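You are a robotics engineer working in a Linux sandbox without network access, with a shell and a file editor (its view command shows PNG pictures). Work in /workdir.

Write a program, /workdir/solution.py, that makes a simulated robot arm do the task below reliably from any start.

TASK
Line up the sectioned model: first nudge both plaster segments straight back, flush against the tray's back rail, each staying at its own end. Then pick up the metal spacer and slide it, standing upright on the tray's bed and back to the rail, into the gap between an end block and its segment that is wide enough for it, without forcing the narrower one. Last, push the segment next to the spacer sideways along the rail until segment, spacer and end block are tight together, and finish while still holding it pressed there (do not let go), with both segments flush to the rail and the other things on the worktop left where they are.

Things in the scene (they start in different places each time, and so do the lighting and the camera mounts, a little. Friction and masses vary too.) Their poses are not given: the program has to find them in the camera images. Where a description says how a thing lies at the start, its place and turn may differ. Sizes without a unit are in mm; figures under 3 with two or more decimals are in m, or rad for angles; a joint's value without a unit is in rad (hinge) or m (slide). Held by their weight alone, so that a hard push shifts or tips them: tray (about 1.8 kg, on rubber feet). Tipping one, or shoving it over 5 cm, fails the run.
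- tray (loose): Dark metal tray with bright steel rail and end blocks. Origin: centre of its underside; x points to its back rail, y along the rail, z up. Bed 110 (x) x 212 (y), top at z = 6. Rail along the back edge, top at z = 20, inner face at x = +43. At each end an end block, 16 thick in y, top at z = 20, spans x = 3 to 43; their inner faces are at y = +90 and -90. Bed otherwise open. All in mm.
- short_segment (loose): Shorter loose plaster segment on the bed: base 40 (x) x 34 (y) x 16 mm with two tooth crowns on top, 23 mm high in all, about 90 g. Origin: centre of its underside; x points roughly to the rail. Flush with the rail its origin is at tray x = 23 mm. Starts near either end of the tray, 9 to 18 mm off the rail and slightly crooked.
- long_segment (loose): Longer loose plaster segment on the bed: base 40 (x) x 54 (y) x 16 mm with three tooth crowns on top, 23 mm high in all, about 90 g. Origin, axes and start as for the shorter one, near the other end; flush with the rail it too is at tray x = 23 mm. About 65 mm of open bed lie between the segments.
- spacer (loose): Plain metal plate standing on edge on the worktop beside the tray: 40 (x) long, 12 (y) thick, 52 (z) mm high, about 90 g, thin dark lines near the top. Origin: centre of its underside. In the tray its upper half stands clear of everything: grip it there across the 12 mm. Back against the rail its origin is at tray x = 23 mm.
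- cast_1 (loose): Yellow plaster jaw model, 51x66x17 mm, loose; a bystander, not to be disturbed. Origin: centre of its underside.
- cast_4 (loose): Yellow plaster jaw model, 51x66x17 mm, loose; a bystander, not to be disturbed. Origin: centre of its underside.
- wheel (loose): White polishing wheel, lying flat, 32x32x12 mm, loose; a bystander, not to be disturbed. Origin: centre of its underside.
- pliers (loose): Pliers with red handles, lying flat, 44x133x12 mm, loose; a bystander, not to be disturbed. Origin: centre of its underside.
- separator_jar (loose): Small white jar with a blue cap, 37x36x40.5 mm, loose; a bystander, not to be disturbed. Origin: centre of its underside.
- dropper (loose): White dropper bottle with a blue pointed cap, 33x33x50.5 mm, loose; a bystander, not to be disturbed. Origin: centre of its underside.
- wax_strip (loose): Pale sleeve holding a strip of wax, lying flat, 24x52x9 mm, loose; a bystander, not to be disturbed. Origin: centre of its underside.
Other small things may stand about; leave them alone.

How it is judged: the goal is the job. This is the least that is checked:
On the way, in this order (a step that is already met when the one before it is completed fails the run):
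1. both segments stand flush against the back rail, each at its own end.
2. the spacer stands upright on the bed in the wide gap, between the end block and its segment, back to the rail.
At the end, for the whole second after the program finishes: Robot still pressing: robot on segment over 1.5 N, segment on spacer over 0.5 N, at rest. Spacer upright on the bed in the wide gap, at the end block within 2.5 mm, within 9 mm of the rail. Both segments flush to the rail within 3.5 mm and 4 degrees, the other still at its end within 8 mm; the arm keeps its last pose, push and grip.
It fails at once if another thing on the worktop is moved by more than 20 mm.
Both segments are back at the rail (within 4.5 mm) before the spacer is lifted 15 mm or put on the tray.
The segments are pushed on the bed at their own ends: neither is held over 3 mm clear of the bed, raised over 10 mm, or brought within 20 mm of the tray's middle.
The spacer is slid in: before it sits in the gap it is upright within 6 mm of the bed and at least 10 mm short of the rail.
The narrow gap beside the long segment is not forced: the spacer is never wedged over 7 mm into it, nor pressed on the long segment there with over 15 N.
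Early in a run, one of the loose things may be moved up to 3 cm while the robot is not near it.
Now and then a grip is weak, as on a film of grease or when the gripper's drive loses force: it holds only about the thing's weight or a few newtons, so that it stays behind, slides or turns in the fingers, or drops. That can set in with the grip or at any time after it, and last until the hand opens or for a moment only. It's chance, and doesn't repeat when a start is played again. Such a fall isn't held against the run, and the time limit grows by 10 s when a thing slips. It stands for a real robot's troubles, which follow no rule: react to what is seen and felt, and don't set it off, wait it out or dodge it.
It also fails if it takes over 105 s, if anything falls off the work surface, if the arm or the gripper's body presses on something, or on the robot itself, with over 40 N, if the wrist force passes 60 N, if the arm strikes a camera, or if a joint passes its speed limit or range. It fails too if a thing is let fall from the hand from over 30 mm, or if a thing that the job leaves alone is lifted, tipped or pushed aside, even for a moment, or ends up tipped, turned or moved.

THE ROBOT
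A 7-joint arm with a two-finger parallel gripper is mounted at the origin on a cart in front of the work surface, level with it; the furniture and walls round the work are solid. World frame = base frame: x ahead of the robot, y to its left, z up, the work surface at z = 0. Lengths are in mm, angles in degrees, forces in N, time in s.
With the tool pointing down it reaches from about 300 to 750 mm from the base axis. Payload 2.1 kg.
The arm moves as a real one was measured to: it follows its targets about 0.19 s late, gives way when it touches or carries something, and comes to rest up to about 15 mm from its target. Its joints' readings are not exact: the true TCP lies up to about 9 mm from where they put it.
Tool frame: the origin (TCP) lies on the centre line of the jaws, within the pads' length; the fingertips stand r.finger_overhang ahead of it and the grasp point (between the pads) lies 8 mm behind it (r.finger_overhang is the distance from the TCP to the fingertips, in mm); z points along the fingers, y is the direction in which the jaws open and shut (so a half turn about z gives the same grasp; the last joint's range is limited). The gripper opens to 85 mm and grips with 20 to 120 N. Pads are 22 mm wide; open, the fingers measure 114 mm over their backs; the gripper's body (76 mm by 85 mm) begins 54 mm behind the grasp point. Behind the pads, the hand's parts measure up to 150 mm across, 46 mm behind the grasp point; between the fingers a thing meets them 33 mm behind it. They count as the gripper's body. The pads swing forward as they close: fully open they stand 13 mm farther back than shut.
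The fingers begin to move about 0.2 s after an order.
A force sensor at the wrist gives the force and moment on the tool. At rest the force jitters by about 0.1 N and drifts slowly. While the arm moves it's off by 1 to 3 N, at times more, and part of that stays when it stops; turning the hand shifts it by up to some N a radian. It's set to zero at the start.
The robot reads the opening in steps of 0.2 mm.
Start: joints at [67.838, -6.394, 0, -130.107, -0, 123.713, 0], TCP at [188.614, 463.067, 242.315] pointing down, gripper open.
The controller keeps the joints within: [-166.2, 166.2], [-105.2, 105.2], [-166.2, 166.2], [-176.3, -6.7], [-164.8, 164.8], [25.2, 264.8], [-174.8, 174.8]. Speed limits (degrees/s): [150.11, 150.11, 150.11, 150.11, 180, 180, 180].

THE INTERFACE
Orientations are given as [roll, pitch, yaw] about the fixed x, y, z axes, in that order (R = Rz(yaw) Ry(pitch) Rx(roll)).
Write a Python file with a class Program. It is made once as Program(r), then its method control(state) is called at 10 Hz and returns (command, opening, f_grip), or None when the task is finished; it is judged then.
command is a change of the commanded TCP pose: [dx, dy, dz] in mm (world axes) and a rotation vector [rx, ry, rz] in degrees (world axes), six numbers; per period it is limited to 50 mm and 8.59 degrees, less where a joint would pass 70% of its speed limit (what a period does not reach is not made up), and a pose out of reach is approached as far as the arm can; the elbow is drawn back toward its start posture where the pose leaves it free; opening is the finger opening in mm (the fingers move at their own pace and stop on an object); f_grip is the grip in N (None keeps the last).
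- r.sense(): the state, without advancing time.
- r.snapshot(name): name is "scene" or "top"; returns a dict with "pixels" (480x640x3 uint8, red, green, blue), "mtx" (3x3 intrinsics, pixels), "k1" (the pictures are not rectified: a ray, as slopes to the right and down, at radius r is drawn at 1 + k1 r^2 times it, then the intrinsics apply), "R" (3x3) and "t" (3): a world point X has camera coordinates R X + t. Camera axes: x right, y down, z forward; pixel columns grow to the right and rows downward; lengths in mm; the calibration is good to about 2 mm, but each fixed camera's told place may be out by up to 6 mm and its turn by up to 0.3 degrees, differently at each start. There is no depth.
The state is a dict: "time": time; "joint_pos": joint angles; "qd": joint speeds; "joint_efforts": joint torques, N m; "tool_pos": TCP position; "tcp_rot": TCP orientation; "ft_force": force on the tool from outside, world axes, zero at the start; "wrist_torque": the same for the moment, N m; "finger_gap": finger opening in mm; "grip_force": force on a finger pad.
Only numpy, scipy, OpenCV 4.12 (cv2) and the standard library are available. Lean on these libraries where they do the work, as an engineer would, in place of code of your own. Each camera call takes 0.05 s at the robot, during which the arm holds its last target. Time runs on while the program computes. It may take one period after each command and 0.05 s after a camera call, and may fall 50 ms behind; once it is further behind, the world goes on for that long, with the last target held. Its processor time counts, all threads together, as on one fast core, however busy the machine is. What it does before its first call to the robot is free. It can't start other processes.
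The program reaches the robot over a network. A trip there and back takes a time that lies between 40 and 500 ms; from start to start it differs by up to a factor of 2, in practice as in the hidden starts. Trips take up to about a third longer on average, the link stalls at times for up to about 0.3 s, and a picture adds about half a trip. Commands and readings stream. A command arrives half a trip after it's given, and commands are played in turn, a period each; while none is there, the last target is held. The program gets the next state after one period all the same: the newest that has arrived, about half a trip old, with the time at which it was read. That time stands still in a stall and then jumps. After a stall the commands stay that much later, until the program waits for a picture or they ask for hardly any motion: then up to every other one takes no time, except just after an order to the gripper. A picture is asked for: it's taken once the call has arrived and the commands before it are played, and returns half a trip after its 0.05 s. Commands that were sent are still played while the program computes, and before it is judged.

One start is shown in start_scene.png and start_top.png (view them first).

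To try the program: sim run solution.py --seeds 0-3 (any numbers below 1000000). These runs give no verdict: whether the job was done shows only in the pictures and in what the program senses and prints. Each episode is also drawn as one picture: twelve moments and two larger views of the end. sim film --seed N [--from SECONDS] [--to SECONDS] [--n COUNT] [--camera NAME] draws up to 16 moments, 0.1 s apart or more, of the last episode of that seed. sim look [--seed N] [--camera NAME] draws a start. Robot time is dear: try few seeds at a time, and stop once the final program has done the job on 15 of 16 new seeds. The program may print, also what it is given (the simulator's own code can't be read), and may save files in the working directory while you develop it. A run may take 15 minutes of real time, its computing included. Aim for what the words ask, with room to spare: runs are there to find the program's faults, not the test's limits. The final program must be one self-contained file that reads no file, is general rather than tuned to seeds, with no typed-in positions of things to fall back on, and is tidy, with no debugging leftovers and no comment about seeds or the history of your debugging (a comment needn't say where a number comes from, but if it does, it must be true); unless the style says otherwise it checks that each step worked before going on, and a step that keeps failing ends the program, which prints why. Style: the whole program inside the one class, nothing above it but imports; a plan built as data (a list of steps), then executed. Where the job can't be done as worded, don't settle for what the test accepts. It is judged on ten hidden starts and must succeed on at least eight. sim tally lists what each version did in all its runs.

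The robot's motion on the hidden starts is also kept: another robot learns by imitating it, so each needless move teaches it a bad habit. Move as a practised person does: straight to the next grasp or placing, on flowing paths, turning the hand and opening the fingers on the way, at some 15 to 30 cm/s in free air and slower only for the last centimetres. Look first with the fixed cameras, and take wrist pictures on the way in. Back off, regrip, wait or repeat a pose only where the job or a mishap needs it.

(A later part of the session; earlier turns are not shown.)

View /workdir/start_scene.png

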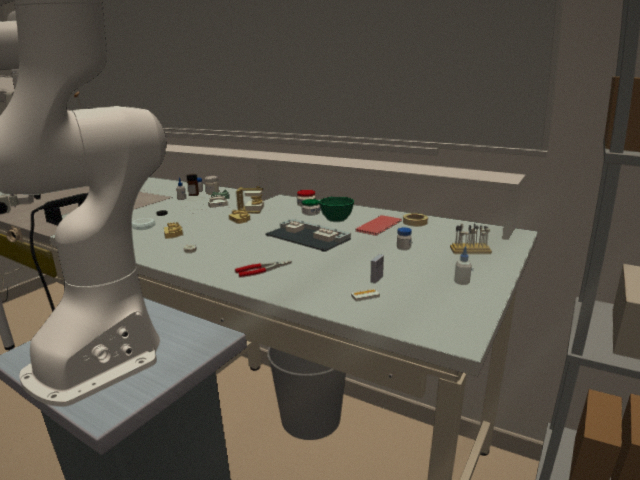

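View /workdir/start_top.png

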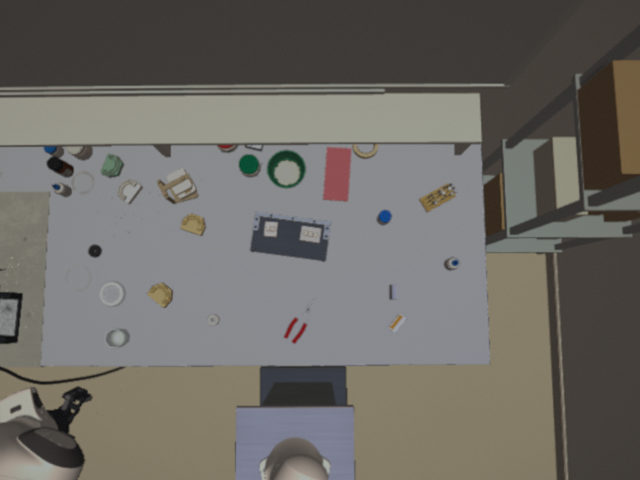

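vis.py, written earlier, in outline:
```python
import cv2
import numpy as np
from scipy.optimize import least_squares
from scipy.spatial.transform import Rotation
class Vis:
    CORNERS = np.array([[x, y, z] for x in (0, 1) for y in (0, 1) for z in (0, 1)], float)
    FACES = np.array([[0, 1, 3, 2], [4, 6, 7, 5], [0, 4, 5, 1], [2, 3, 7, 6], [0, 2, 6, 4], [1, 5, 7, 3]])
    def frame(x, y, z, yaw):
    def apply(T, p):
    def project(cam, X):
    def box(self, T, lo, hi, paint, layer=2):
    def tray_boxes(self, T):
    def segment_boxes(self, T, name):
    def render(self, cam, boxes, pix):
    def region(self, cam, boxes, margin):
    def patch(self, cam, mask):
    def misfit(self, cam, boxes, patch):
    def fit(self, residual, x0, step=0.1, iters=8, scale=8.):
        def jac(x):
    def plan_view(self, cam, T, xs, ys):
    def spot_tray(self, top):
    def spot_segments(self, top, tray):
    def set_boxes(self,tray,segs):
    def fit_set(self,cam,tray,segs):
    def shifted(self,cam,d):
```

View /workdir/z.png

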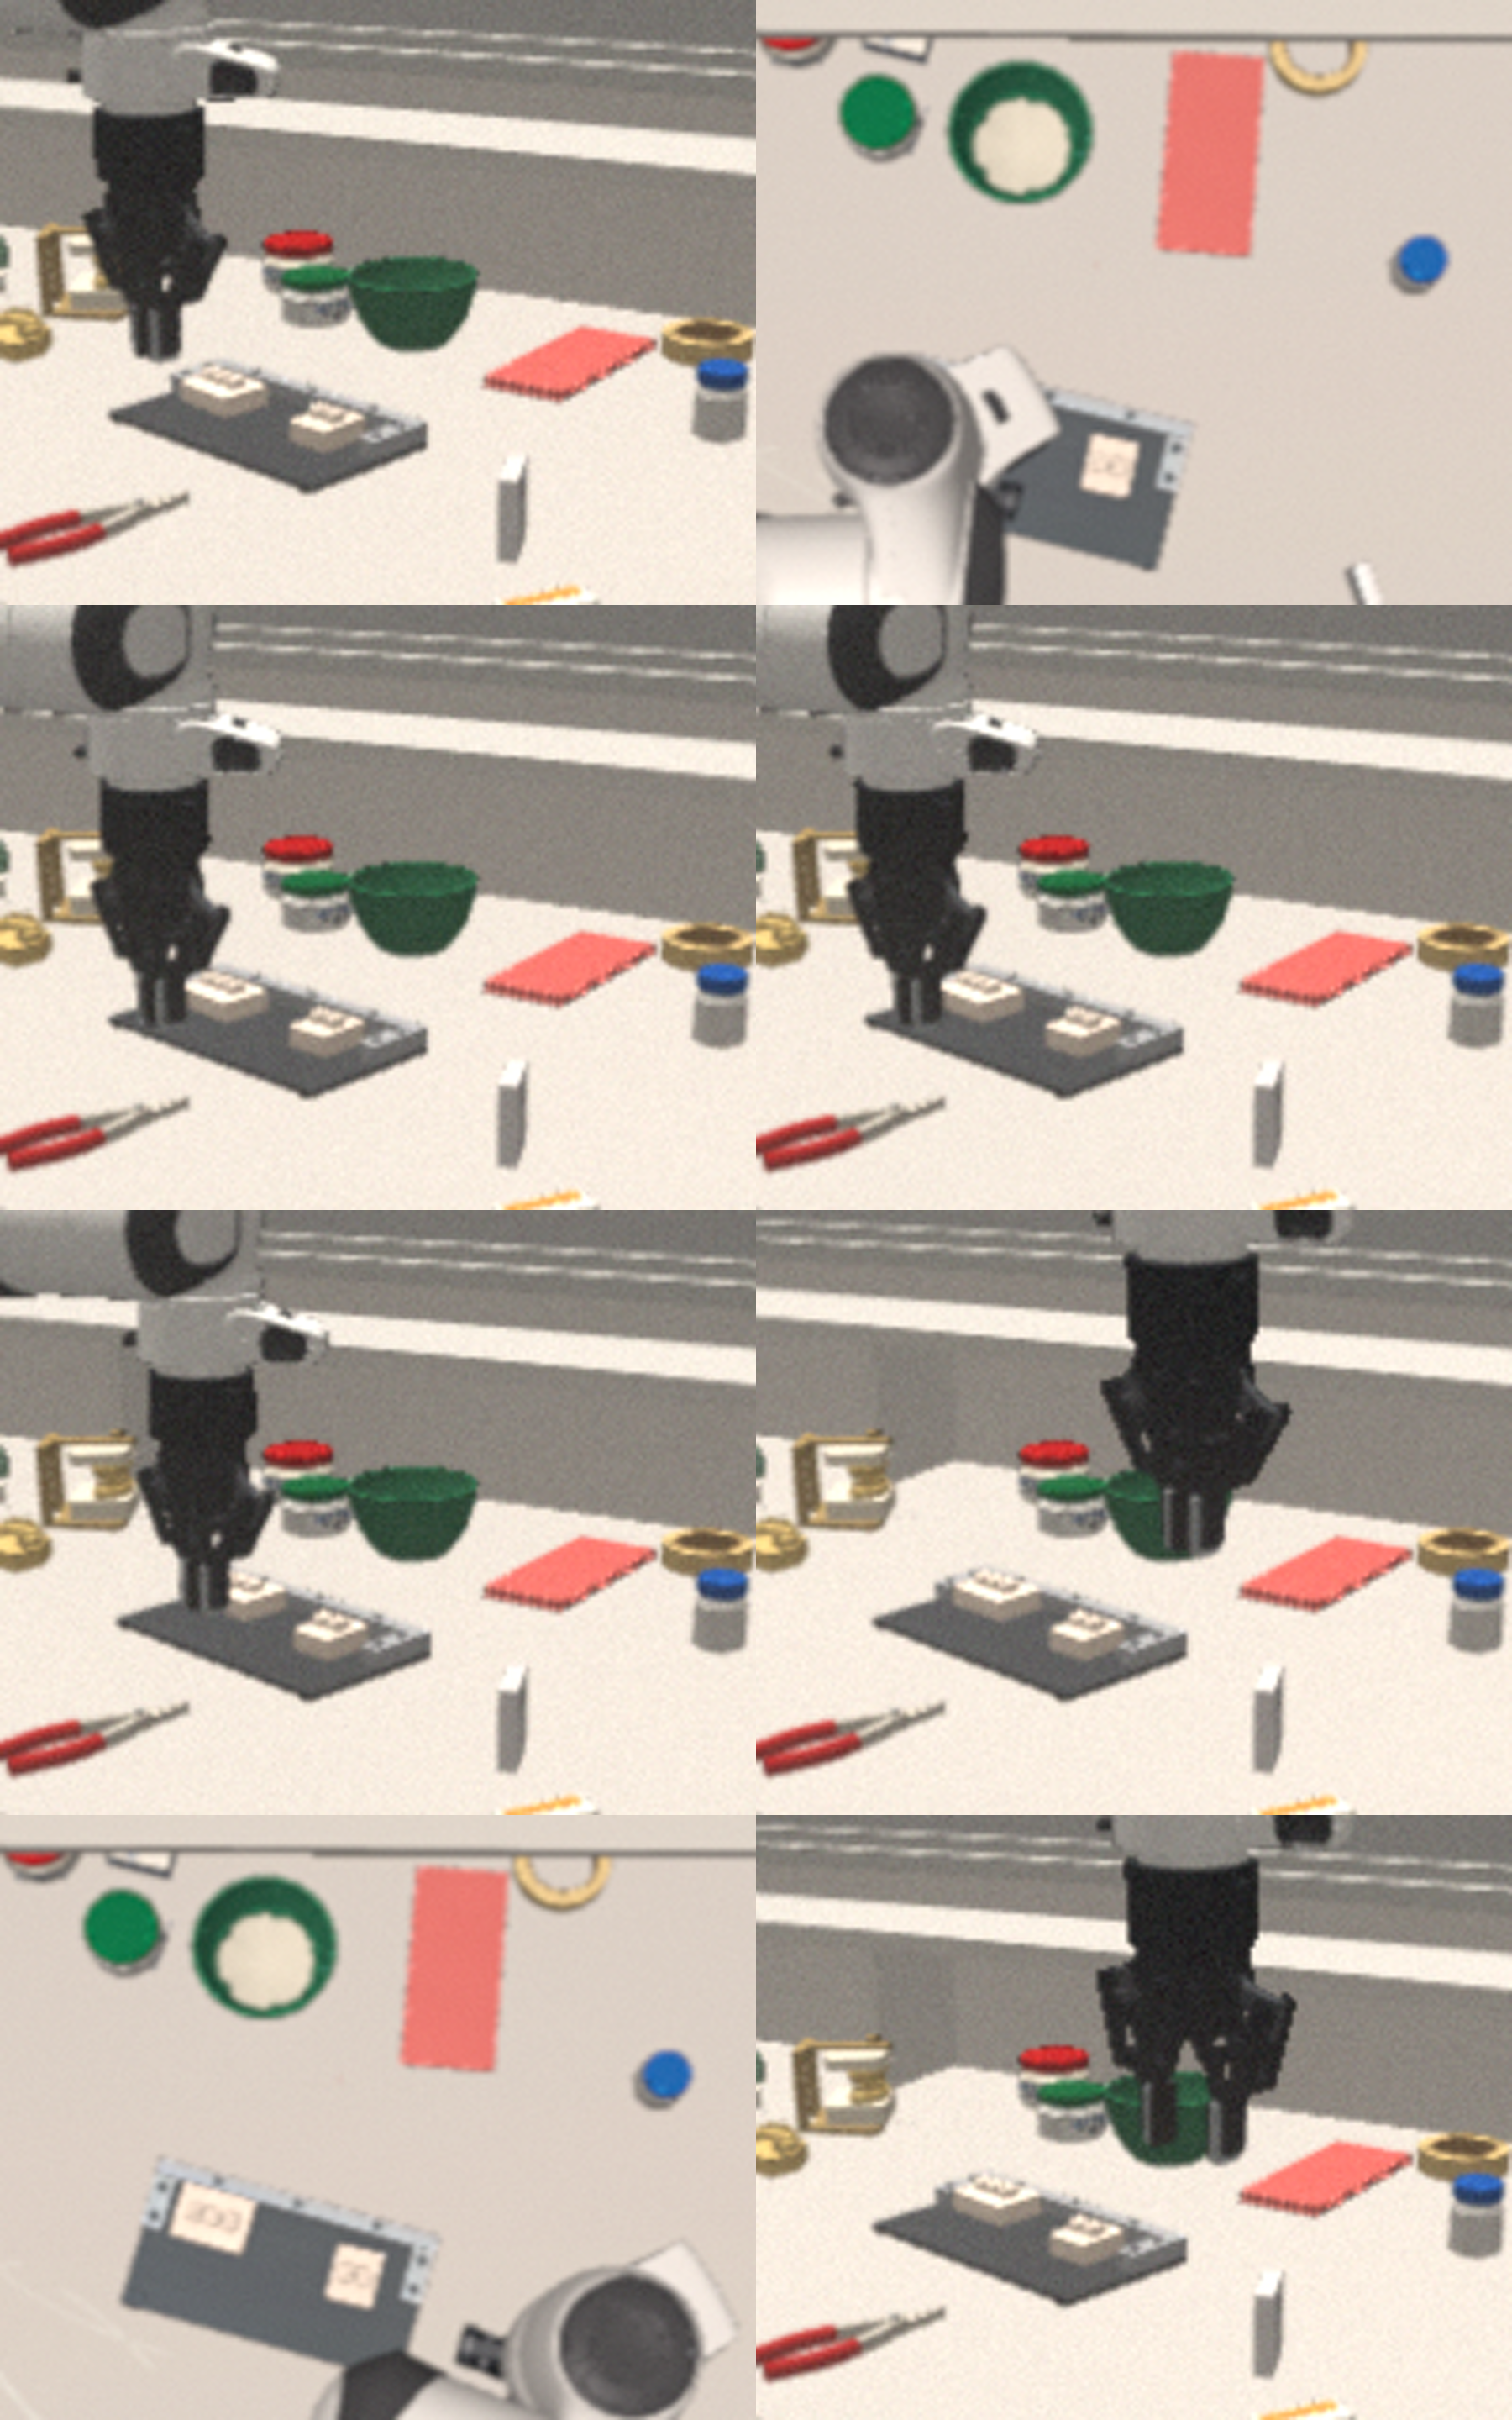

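```bash
cd /workdir; cat > kin.py <<'E'
import numpy as np
from scipy.spatial.transform import Rotation as Ro
DH=[(0,.333,0),(0,0,-90),(0,.316,90),(.0825,0,90),(-.0825,.384,-90),(0,0,90),(.088,.107,90)]
def fk(q,L=0.):
    T=np.eye(4);Ts=[]
    for (a,d,al),t in zip(DH,q):
        ca,sa,c,s=np.cos(np.radians(al)),np.sin(np.radians(al)),np.cos(t),np.sin(t)
        T=T@np.array([[c,-s,0,a],[s*ca,c*ca,-sa,-sa*d],[s*sa,c*sa,ca,ca*d],[0,0,0,1]]);Ts.append(T)
    Ts=np.array(Ts);p=T[:3,3]+L*T[:3,2]
    J=np.r_[np.cross(Ts[:,:3,2],p-Ts[:,:3,3]).T,Ts[:,:3,2].T]
    return p,T[:3,:3],J,Ts
E
cat > l2.py <<'E'
import pickle;from kin import *
np.set_printoptions(precision=2,suppress=True,linewidth=200,floatmode='fixed')
log,pics,tray,segs=pickle.load(open('data/exp1.pkl','rb'))
for i in (0,40,200):
    s=log[i][2];p,R,J,_=fk(np.radians(s['joint_pos']));print(R.T@(s['tool_pos']-p*1000),Ro.from_matrix(R).as_euler('xyz',True),s['tcp_rot'])
for tag,c,s in log[:190:3]: print(tag,'%.1f'%s['time'],s['joint_pos'],s['joint_efforts'])
E
python3 l2.py
```

```text
[ -0.00  -0.00 162.40] [180.00   0.13  67.84] [180.00   0.13  67.84]
[ -0.00  -0.00 162.40] [-179.97    0.95  -13.80] [-179.97    0.95  -13.80]
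[ -0.00  -0.00 162.40] [179.78   0.79 -14.44] [179.78   0.79 -14.44]
go 0.0 [  67.84   -6.28    0.00 -130.13    0.00  123.72    0.00] [ -0.05 -26.97  -0.11  23.14   0.66   2.46   0.08]
go 1.2 [  67.84   -6.28    0.00 -130.13    0.00  123.72   -0.00] [  0.05 -26.98  -0.12  23.22   0.67   2.42  -0.04]
go 1.5 [  67.76   -6.28   -0.19 -130.33    0.00  123.72    0.07] [ -1.61 -27.31  -1.56  22.47   0.62   2.79   0.26]
go 1.8 [  65.71   -6.42   -2.05 -132.69    0.00  124.99    1.68] [ -1.93 -28.59  -1.73  21.97   0.10   3.03   0.42]
go 2.1 [  60.57   -7.62   -5.83 -138.14   -0.39  129.08    4.58] [ -1.00 -26.62  -0.61  21.87  -0.12   3.05   0.32]
go 2.4 [  53.91   -7.81  -10.29 -142.81   -1.23  133.99    7.81] [ -1.19 -23.45  -0.49  21.13  -0.13   3.02   0.34]
go 2.7 [  46.27   -4.84  -15.12 -144.40   -1.30  139.21   10.36] [ -0.65 -23.61  -0.00  21.05   1.05   2.99   0.32]
go 3.0 [  39.15    2.04  -18.65 -142.17    1.17  143.69   11.83] [ -0.53 -26.99  -0.59  20.94   1.25   3.05   0.36]
go 3.3 [  32.64   10.17  -19.64 -136.40    5.94  145.35   12.40] [ -0.22 -31.45  -1.48  20.14   1.25   3.03   0.37]
go 3.6 [  28.16   16.05  -19.53 -131.33    8.51  145.51   13.45] [  0.42 -35.04  -0.49  19.85   1.16   2.87   0.29]
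go 3.9 [  25.57   17.86  -17.74 -129.50    8.68  145.51   14.60] [ -0.66 -35.76  -1.54  19.98   0.68   2.99   0.29]
go 4.2 [  23.95   17.86  -15.91 -129.33    8.68  145.51   15.11] [ -0.81 -36.14  -1.40  19.99  -0.13   3.06   0.32]
ramp0 4.5 [  22.36   17.86  -14.39 -129.25    8.39  145.51   15.41] [ -0.71 -36.51  -1.03  20.01  -0.36   2.96   0.21]
ramp0 5.7 [  19.86   17.86  -11.95 -129.12    7.13  145.54   16.32] [ -0.80 -37.02  -0.64  19.90  -0.33   3.10   0.35]
ramp0 6.0 [  19.30   17.86  -11.41 -128.98    6.83  145.54   16.53] [ -0.89 -36.77  -0.64  20.02  -0.41   2.95   0.25]
ramp0 6.3 [  18.18   17.86  -10.38 -128.68    6.31  145.54   16.83] [ -0.77 -36.46  -0.49  20.11  -0.35   2.82   0.19]
ramp0 6.6 [  16.99   17.92   -9.27 -128.31    5.76  145.54   17.18] [ -0.71 -36.34  -0.30  20.17  -0.35   2.63   0.37]
ramp0 6.9 [  15.94   18.27   -8.29 -127.75    5.28  145.54   17.48] [ -0.69 -36.77  -0.11  20.26  -0.35   2.59   0.34]
ramp0 7.2 [  15.10   18.53   -7.49 -127.37    4.86  145.54   17.75] [ -0.71 -37.05  -0.01  20.23  -0.33   2.50   0.32]
ramp0 7.5 [  14.38   18.55   -6.79 -127.34    4.46  145.54   18.03] [ -0.78 -37.11   0.06  20.28  -0.29   2.60   0.32]
ramp0 7.8 [  13.73   18.55   -6.14 -127.33    4.08  145.54   18.32] [ -0.75 -37.24   0.18  19.70  -0.34   2.55   0.36]
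ramp0 8.1 [  13.22   18.54   -5.59 -127.33    3.74  145.54   18.61] [ -0.82 -37.41   0.37  19.07  -0.34   2.53   0.29]
ramp0 8.4 [  12.75   18.55   -5.10 -127.40    3.44  145.54   18.86] [ -0.72 -37.86   0.43  18.67  -0.30   2.60   0.30]
ramp0 8.7 [  12.34   18.55   -4.66 -127.67    3.17  145.54   19.09] [ -0.75 -38.29   0.48  18.70  -0.36   2.87   0.34]
ramp1 9.0 [  11.96   18.55   -4.26 -127.83    2.94  145.54   19.28] [ -0.77 -38.51   0.49  18.61  -0.32   2.86   0.33]
ramp1 9.3 [  11.61   18.55   -3.92 -127.83    2.75  145.54   19.40] [ -0.79 -38.53   0.57  18.64  -0.37   2.96   0.28]
ramp1 9.6 [  11.35   18.55   -3.54 -127.83    2.56  145.54   19.68] [ -0.65 -38.55   0.81  18.76  -0.38   2.96   0.34]
ramp1 9.9 [  11.34   18.55   -3.25 -127.83    2.41  145.54   20.05] [ -0.70 -38.57   0.78  18.81  -0.38   2.89   0.30]
ramp1 10.2 [  11.32   18.55   -2.93 -127.83    2.23  145.54   20.48] [ -0.74 -38.58   0.78  18.94  -0.35   2.93   0.32]
ramp1 10.5 [  11.32   18.55   -2.62 -127.83    2.07  145.54   20.91] [ -0.77 -38.52   0.83  19.07  -0.42   2.93   0.35]
ramp1 10.8 [  11.32   18.55   -2.39 -127.83    1.95  145.54   21.21] [ -0.86 -38.58   0.86  19.15  -0.33   2.92   0.31]
ramp1 11.1 [  11.18   18.55   -2.27 -127.83    1.87  145.54   21.26] [ -0.73 -38.49   0.93  19.11  -0.33   2.87   0.35]
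ramp1 11.4 [  10.99   18.54   -2.17 -127.83    1.80  145.54   21.28] [ -0.94 -38.67   0.85  19.08  -0.33   2.93   0.24]
ramp1 11.7 [  10.63   18.55   -2.13 -127.83    1.70  145.54   21.28] [ -0.74 -38.63   0.92  18.86  -0.39   2.96   0.12]
ramp1 12.0 [  10.29   18.55   -2.08 -127.83    1.61  145.54   21.28] [ -0.74 -38.61   0.87  18.92  -0.28   2.87   0.07]
ramp1 12.3 [   9.97   18.55   -2.04 -127.83    1.53  145.54   21.28] [ -0.82 -38.70   0.92  18.81  -0.34   2.94  -0.05]
ramp2 12.6 [   9.69   18.55   -1.99 -127.83    1.46  145.54   21.28] [ -0.62 -38.57   1.05  18.72  -0.44   2.94  -0.15]
ramp2 12.9 [   9.60   18.55   -1.87 -127.83    1.42  145.54   21.28] [ -0.85 -38.66   0.98  18.72  -0.33   2.86  -0.15]
ramp2 13.2 [   9.51   18.54   -1.78 -127.83    1.38  145.54   21.28] [ -0.80 -39.26   0.98  19.04  -0.29   2.87  -0.08]
ramp2 13.5 [   9.43   18.41   -1.71 -127.83    1.33  145.54   21.28] [ -0.86 -39.45   0.96  19.11  -0.33   2.57  -0.09]
ramp2 13.8 [   9.36   18.08   -1.64 -127.83    1.30  145.54   21.28] [ -0.81 -39.15   1.01  19.03  -0.38   2.44   0.03]
ramp2 14.1 [   9.30   17.80   -1.58 -127.83    1.26  145.54   21.28] [ -0.78 -39.11   0.95  18.89  -0.32   2.18  -0.09]
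ramp2 14.4 [   9.24   17.57   -1.52 -127.83    1.24  145.54   21.28] [ -0.77 -38.81   1.04  18.87  -0.35   2.00  -0.12]
ramp2 14.7 [   9.18   17.56   -1.47 -127.83    1.21  145.54   21.28] [ -0.71 -38.90   1.04  18.98  -0.27   2.02  -0.07]
ramp2 15.0 [   9.14   17.56   -1.43 -127.87    1.20  145.54   21.28] [ -0.74 -38.51   1.04  18.80  -0.24   2.13  -0.05]
ramp2 15.3 [   9.09   17.56   -1.38 -128.05    1.18  145.54   21.28] [ -0.77 -38.00   1.06  18.87  -0.37   2.31  -0.05]
ramp2 15.6 [   9.05   17.56   -1.35 -128.21    1.17  145.54   21.28] [ -0.78 -37.43   1.08  18.74  -0.36   2.48  -0.08]
ramp2 15.9 [   9.02   17.56   -1.32 -128.38    1.16  145.54   21.28] [ -0.82 -36.88   1.08  18.66  -0.28   2.72  -0.06]
down 16.2 [   8.99   17.56   -1.29 -128.51    1.14  145.54   21.28] [ -0.76 -36.55   1.04  18.70  -0.33   2.80  -0.03]
down 16.5 [   8.96   17.56   -1.26 -128.51    1.13  145.54   21.28] [ -0.75 -36.66   1.01  18.77  -0.30   2.73  -0.04]
down 16.8 [   8.94   17.61   -1.24 -128.54    1.12  145.54   21.28] [ -0.73 -36.08   1.03  18.60  -0.26   3.03  -0.04]
down 17.1 [   8.91   18.24   -1.22 -128.54    1.12  145.95   21.28] [ -0.75 -36.62   1.15  18.50  -0.36   3.14  -0.02]
down 17.4 [   8.90   19.12   -1.20 -128.54    1.12  146.79   21.28] [ -0.76 -36.90   1.08  18.35  -0.27   3.10   0.03]
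down 17.7 [   8.88   19.86   -1.18 -128.54    1.12  147.54   21.28] [ -0.75 -37.03   1.04  18.21  -0.39   3.02  -0.04]
down 18.0 [   8.87   20.61   -1.16 -128.54    1.12  148.29   21.28] [ -0.80 -37.22   1.11  18.04  -0.23   3.12  -0.05]
down 18.3 [   8.86   21.34   -1.15 -128.54    1.12  149.03   21.28] [ -0.84 -37.44   1.05  17.95  -0.39   3.12  -0.03]
down 18.6 [   8.85   22.12   -1.14 -128.54    1.12  149.80   21.28] [ -0.72 -37.67   1.13  17.77  -0.28   3.06   0.02]
down 18.9 [   8.85   22.85   -1.12 -128.54    1.12  150.54   21.28] [ -0.74 -37.72   1.15  17.76  -0.44   3.07  -0.05]
down 19.2 [   8.84   23.58   -1.11 -128.54    1.12  151.27   21.28] [ -0.68 -37.88   1.13  17.76  -0.43   3.08   0.05]
hold 19.5 [   8.84   23.76   -1.11 -128.55    1.12  151.48   21.28] [ -0.84 -35.91   1.15  16.81  -0.39   3.09  -0.06]
hold 19.8 [   8.84   23.77   -1.10 -128.55    1.12  151.48   21.28] [ -0.76 -34.79   1.13  16.44  -0.39   3.29   0.01]
up 20.1 [   8.83   23.77   -1.10 -128.55    1.12  151.48   21.28] [ -0.77 -34.79   1.16  16.37  -0.31   3.34   0.06]
up 20.9 [   8.82   23.77   -1.09 -128.55    1.11  151.48   21.28] [ -0.70 -34.80   1.08  16.45  -0.44   3.14   0.05]
up 21.2 [   8.82   23.77   -1.09 -128.55    1.11  151.48   21.28] [ -0.79 -35.58   1.19  16.73  -0.39   3.20   0.03]
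```

```bash
cd /workdir; which gcc cc g++ clang; cat > arm.py <<'E'
from kin import *
Q0=np.radians([67.838,-6.394,0,-130.107,0,123.713,0]);L=.1624
MASS=np.array([4.97,.65,3.23,3.59,1.23,1.67,1.9]);COM=np.array([[0,0,-.05],[0,-.03,0],[.027,.039,-.066],[-.053,.104,.027],[-.012,.041,-.038],[.06,-.014,-.01],[0,0,.03]])
def mass(Ts):
    M=np.zeros((7,7));z=Ts[:,:3,2];o=Ts[:,:3,3]
    for i in range(7):
        c=o[i]+Ts[i,:3,:3]@COM[i];Jv=np.cross(z[:i+1],c-o[:i+1]);M[:i+1,:i+1]+=MASS[i]*Jv@Jv.T+.012*z[:i+1]@z[:i+1].T
    return M
def ik(q,p,R,g):
    J=fk(q,L)[2];q=q+g*(np.eye(7)-np.linalg.pinv(J)@J)@(Q0-q)
    for _ in range(3):
        P,RR,J,_=fk(q,L);q=q+np.linalg.pinv(J)@np.r_[p-P,Ro.from_matrix(R@RR.T).as_rotvec()]
    return q
def mats(q,P):
    _,_,J,Ts=fk(q,0)
    K=np.diag(P['kq'])+J.T@np.diag(np.repeat(P['kx'],3))@J
    D=np.diag(P['dq'])+J.T@np.diag(np.repeat(P['dx'],3))@J
    return K,D,mass(Ts)+np.eye(7)*P['arm'][0]
def step(q,v,qd,K,D,M,f,dt,ext=0,fr=None):
    A=M+dt*D+dt*dt*K;b=M@v+dt*(K@(qd-q)+ext);w=v.copy()
    Al=A.tolist();wl=w.tolist();bl=b.tolist();fl=(f*dt).tolist()
    for _ in range(8):
        for j in range(7):
            a=Al[j];r=bl[j]-(a[0]*wl[0]+a[1]*wl[1]+a[2]*wl[2]+a[3]*wl[3]+a[4]*wl[4]+a[5]*wl[5]+a[6]*wl[6])+a[j]*wl[j]
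            wl[j]=(r-fl[j])/a[j] if r>fl[j] else (r+fl[j])/a[j] if r<-fl[j] else 0.
    w=np.array(wl);return q+dt*w,w
P0=dict(kq=[40,30,50,25,35,25,10],kx=[400,15],dq=[4,6,5,5,3,2,1],dx=[37,2],arm=[.1],f=[.8,1,.9,.8,.4,.3,.25],g=[.05],trip=[.27])
E
cat > fit1.py <<'E'
import pickle;from arm import *
from scipy.optimize import least_squares
from multiprocessing import Pool
np.set_printoptions(precision=3,suppress=True,linewidth=200)
log,*_=pickle.load(open('data/exp1.pkl','rb'))
log=[l for l in log if l[2]['time']<19.2]
t=np.array([l[2]['time'] for l in log]);Q=np.radians([l[2]['joint_pos'] for l in log]);C=np.array([l[1] for l in log])+[.115,.277,1.17,0]
tt=t.copy();tt[0]=t[1]-.1;k=np.argmax(np.diff(t[1:])>.5)+1;tt[k]=t[k+1]-.1
for a,b in((0,k),(k,len(t))): i=np.arange(a,b);tt[i]=np.median(tt[i]-.1*i)+.1*i
keys=list(P0);x0=np.log(np.concatenate([P0[k] for k in keys]))
def un(x):
    o={};i=0
    for k in keys:o[k]=np.exp(x[i:i+len(P0[k])]);i+=len(P0[k])
    return o
Js=np.array([fk(q,L)[2] for q in Q])
def sim(x):
    P=un(x);qs=[Q0]
    for c in C: qs.append(ik(qs[-1],c[:3]/1e3,Ro.from_euler('xyz',[180,0,c[3]],True).as_matrix(),P['g'][0]))
    qs=np.array(qs);ts=np.c_[tt,tt+.0999].ravel()+P['trip'][0];qq=np.stack([qs[:-1],qs[1:]],1).reshape(-1,7)
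    dt=.02;T=np.arange(1,19.3,dt);QD=np.array([np.interp(T,ts,qq[:,j]) for j in range(7)]).T
    q=Q[0].copy();v=np.zeros(7);out=[]
    for i in range(len(T)):
        if i%(2 if T[i]<4 else 20)==0:K,D,M=mats(q,P)
        q,v=step(q,v,QD[i],K,D,M,P['f'],dt);out.append(q)
    out=np.array(out);return np.array([np.interp(t,T+dt,out[:,j]) for j in range(7)]).T
def res(x):
    e=sim(x)-Q;c=np.einsum('nij,nj->ni',Js,e)
    return np.r_[(c*[1e3,1e3,1e3,200,200,200]).ravel(),e.ravel()*60,(x-x0)*2]
if __name__=='__main__':
  with Pool(4) as p:
    def jac(x):
        r=p.map(res,[x]+list(x+np.eye(len(x))*.01));return (np.array(r[1:])-r[0]).T/.01
    s=least_squares(res,x0,jac,loss='soft_l1',max_nfev=25,verbose=1)
  print(un(s.x));pickle.dump(un(s.x),open('P.pkl','wb'))
  for x in(x0,s.x):
    e=sim(x)-Q;c=np.einsum('nij,nj->ni',Js,e)*[1e3,1e3,1e3,57,57,57];print(c[:36].std(0),np.sqrt((c[36:]**2).mean(0)),np.degrees(e).std(0))
E
export OMP_NUM_THREADS=1 OPENBLAS_NUM_THREADS=1; time python3 fit1.py
```

```text
The maximum number of function evaluations is exceeded.
Function evaluations 25, initial cost 1.3851e+04, final cost 4.4369e+03, first-order optimality 3.94e+02.
{'kq': array([ 2.704, 23.693, 14.205, 43.607,  6.679, 21.888,  1.918]), 'kx': array([695.926,  31.736]), 'dq': array([3.751, 3.269, 5.564, 4.926, 4.572, 1.828, 1.061]), 'dx': array([25.139,  2.107]), 'arm': array([0.121]), 'f': array([0.34 , 2.815, 6.213, 2.166, 1.688, 0.596, 0.254]), 'g': array([0.029]), 'trip': array([0.394])}
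[6.894 8.201 2.111 0.372 0.292 1.589] [ 8.157  2.035 11.803  0.382  1.704  0.236] [8.917 0.639 8.21  0.422 4.987 0.73  3.759]
[3.751 1.781 5.153 0.323 0.679 0.296] [6.5   0.946 5.094 0.224 1.019 0.353] [6.12  0.496 5.964 0.425 2.603 0.443 1.974]
which: no gcc in (/usr/local/sbin:/usr/local/bin:/usr/sbin:/usr/bin:/sbin:/bin)
which: no cc in (/usr/local/sbin:/usr/local/bin:/usr/sbin:/usr/bin:/sbin:/bin)
which: no g++ in (/usr/local/sbin:/usr/local/bin:/usr/sbin:/usr/bin:/sbin:/bin)
which: no clang in (/usr/local/sbin:/usr/local/bin:/usr/sbin:/usr/bin:/sbin:/bin)

real	0m23.291s
user	1m14.165s
sys	0m0.142s
```

```bash
cd /workdir; sed -i 's/@(Q0-q)$/[:,2]*(Q0-q)[2]/' arm.py; sed -i 's/g=\[.05\]/g=[.09]/' arm.py; export OMP_NUM_THREADS=1 OPENBLAS_NUM_THREADS=1; time python3 fit1.py
```

```text
The maximum number of function evaluations is exceeded.
Function evaluations 25, initial cost 1.7542e+03, final cost 4.2375e+02, first-order optimality 1.78e+01.
{'kq': array([45.532,  1.406, 46.021, 30.2  , 20.718, 44.354, 10.194]), 'kx': array([382.028,   5.113]), 'dq': array([12.814,  1.097, 12.073,  8.064,  2.227,  4.522,  1.208]), 'dx': array([29.525,  0.794]), 'arm': array([0.197]), 'f': array([0.813, 0.46 , 0.817, 0.739, 0.425, 1.07 , 0.245]), 'g': array([0.093]), 'trip': array([0.323])}
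[6.739 7.796 2.761 0.24  0.285 1.509] [1.739 0.56  3.922 0.173 0.579 0.104] [0.819 0.461 0.384 0.394 0.401 0.472 0.187]
[0.582 0.45  0.623 0.087 0.117 0.168] [0.428 0.242 3.455 0.042 0.117 0.047] [0.127 0.259 0.115 0.113 0.107 0.119 0.112]

real	0m21.812s
user	1m9.193s
sys	0m0.112s
```

```bash
cd /workdir; python3 - <<'E'
s=open('arm.py').read()
s=s.replace("trip=[.27])","trip=[.3],b=[1]*7)");open('arm.py','w').write(s)
s=open('fit1.py').read()
s=s.replace("P['f'],dt)","P['f'],dt,np.log(P['b']))").replace("(x-x0)*2","(x-x0)*4");open('fit1.py','w').write(s)
E
export OMP_NUM_THREADS=1 OPENBLAS_NUM_THREADS=1; time python3 fit1.py
```

```text
The maximum number of function evaluations is exceeded.
Function evaluations 25, initial cost 1.3872e+03, final cost 3.9333e+01, first-order optimality 1.30e+00.
{'kq': array([38.325, 25.175, 43.558, 23.436, 30.419, 17.774,  9.021]), 'kx': array([302.379,  13.823]), 'dq': array([7.272, 5.739, 5.406, 5.174, 3.169, 1.998, 1.162]), 'dx': array([33.102,  2.203]), 'arm': array([0.141]), 'f': array([0.736, 0.944, 0.587, 0.599, 0.632, 0.411, 0.25 ]), 'g': array([0.09]), 'trip': array([0.321]), 'b': array([0.888, 2.795, 0.851, 0.64 , 0.999, 0.844, 1.006])}
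[4.179 4.906 1.759 0.236 0.273 0.925] [1.718 0.481 3.955 0.172 0.578 0.104] [0.636 0.313 0.341 0.25  0.323 0.378 0.136]
[0.443 0.468 0.48  0.06  0.03  0.069] [0.102 0.123 0.218 0.008 0.016 0.025] [0.202 0.05  0.189 0.034 0.089 0.025 0.066]

real	0m22.745s
user	1m19.225s
sys	0m0.119s
```

```bash
cd /workdir; cat > z2.py <<'E'
import pickle,numpy as np,cv2
from vis import *
V=Vis()
log,pics,tray,segs=pickle.load(open('data/exp1.pkl','rb'))
dd,_,_=V.align(pics[1][0],tray,segs);print(dd)
out=[]
for i in (2,7,9):
    c,s=pics[i];c=V.shifted(c,dd)
    T=np.eye(4);T[:3,:3]=Rotation.from_euler('xyz',s['tcp_rot'],True).as_matrix();T[:3,3]=s['tool_pos']
    u,v=V.project(c,T[:3,3]).astype(int);S=11
    im=cv2.resize((255*np.clip(c['pixels'][v-65:v+15,u-28:u+28,::-1]/160,0,1)**.6).astype(np.uint8),None,fx=S,fy=S,interpolation=cv2.INTER_CUBIC)
    g=s['finger_gap']/2
    for sg in(1,-1):
        for y,z in((g,11),(g+8,11),(g+8,-26.5),(g+25.4,-40),(55,-77)):
            for x in(11,-11):
                p=(V.project(c,V.apply(T,(x,sg*y,z)))-(u-28,v-65)+.5)*S
                cv2.circle(im,tuple(p.astype(int)),3,(0,0,255) if x<0 else (0,255,255),-1)
    out.append(im)
cv2.imwrite('z.png',cv2.hconcat(out))
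E
python3 z2.py
```

View /workdir/z.png

```text
[ 1.29229928 -0.198921  ]
```

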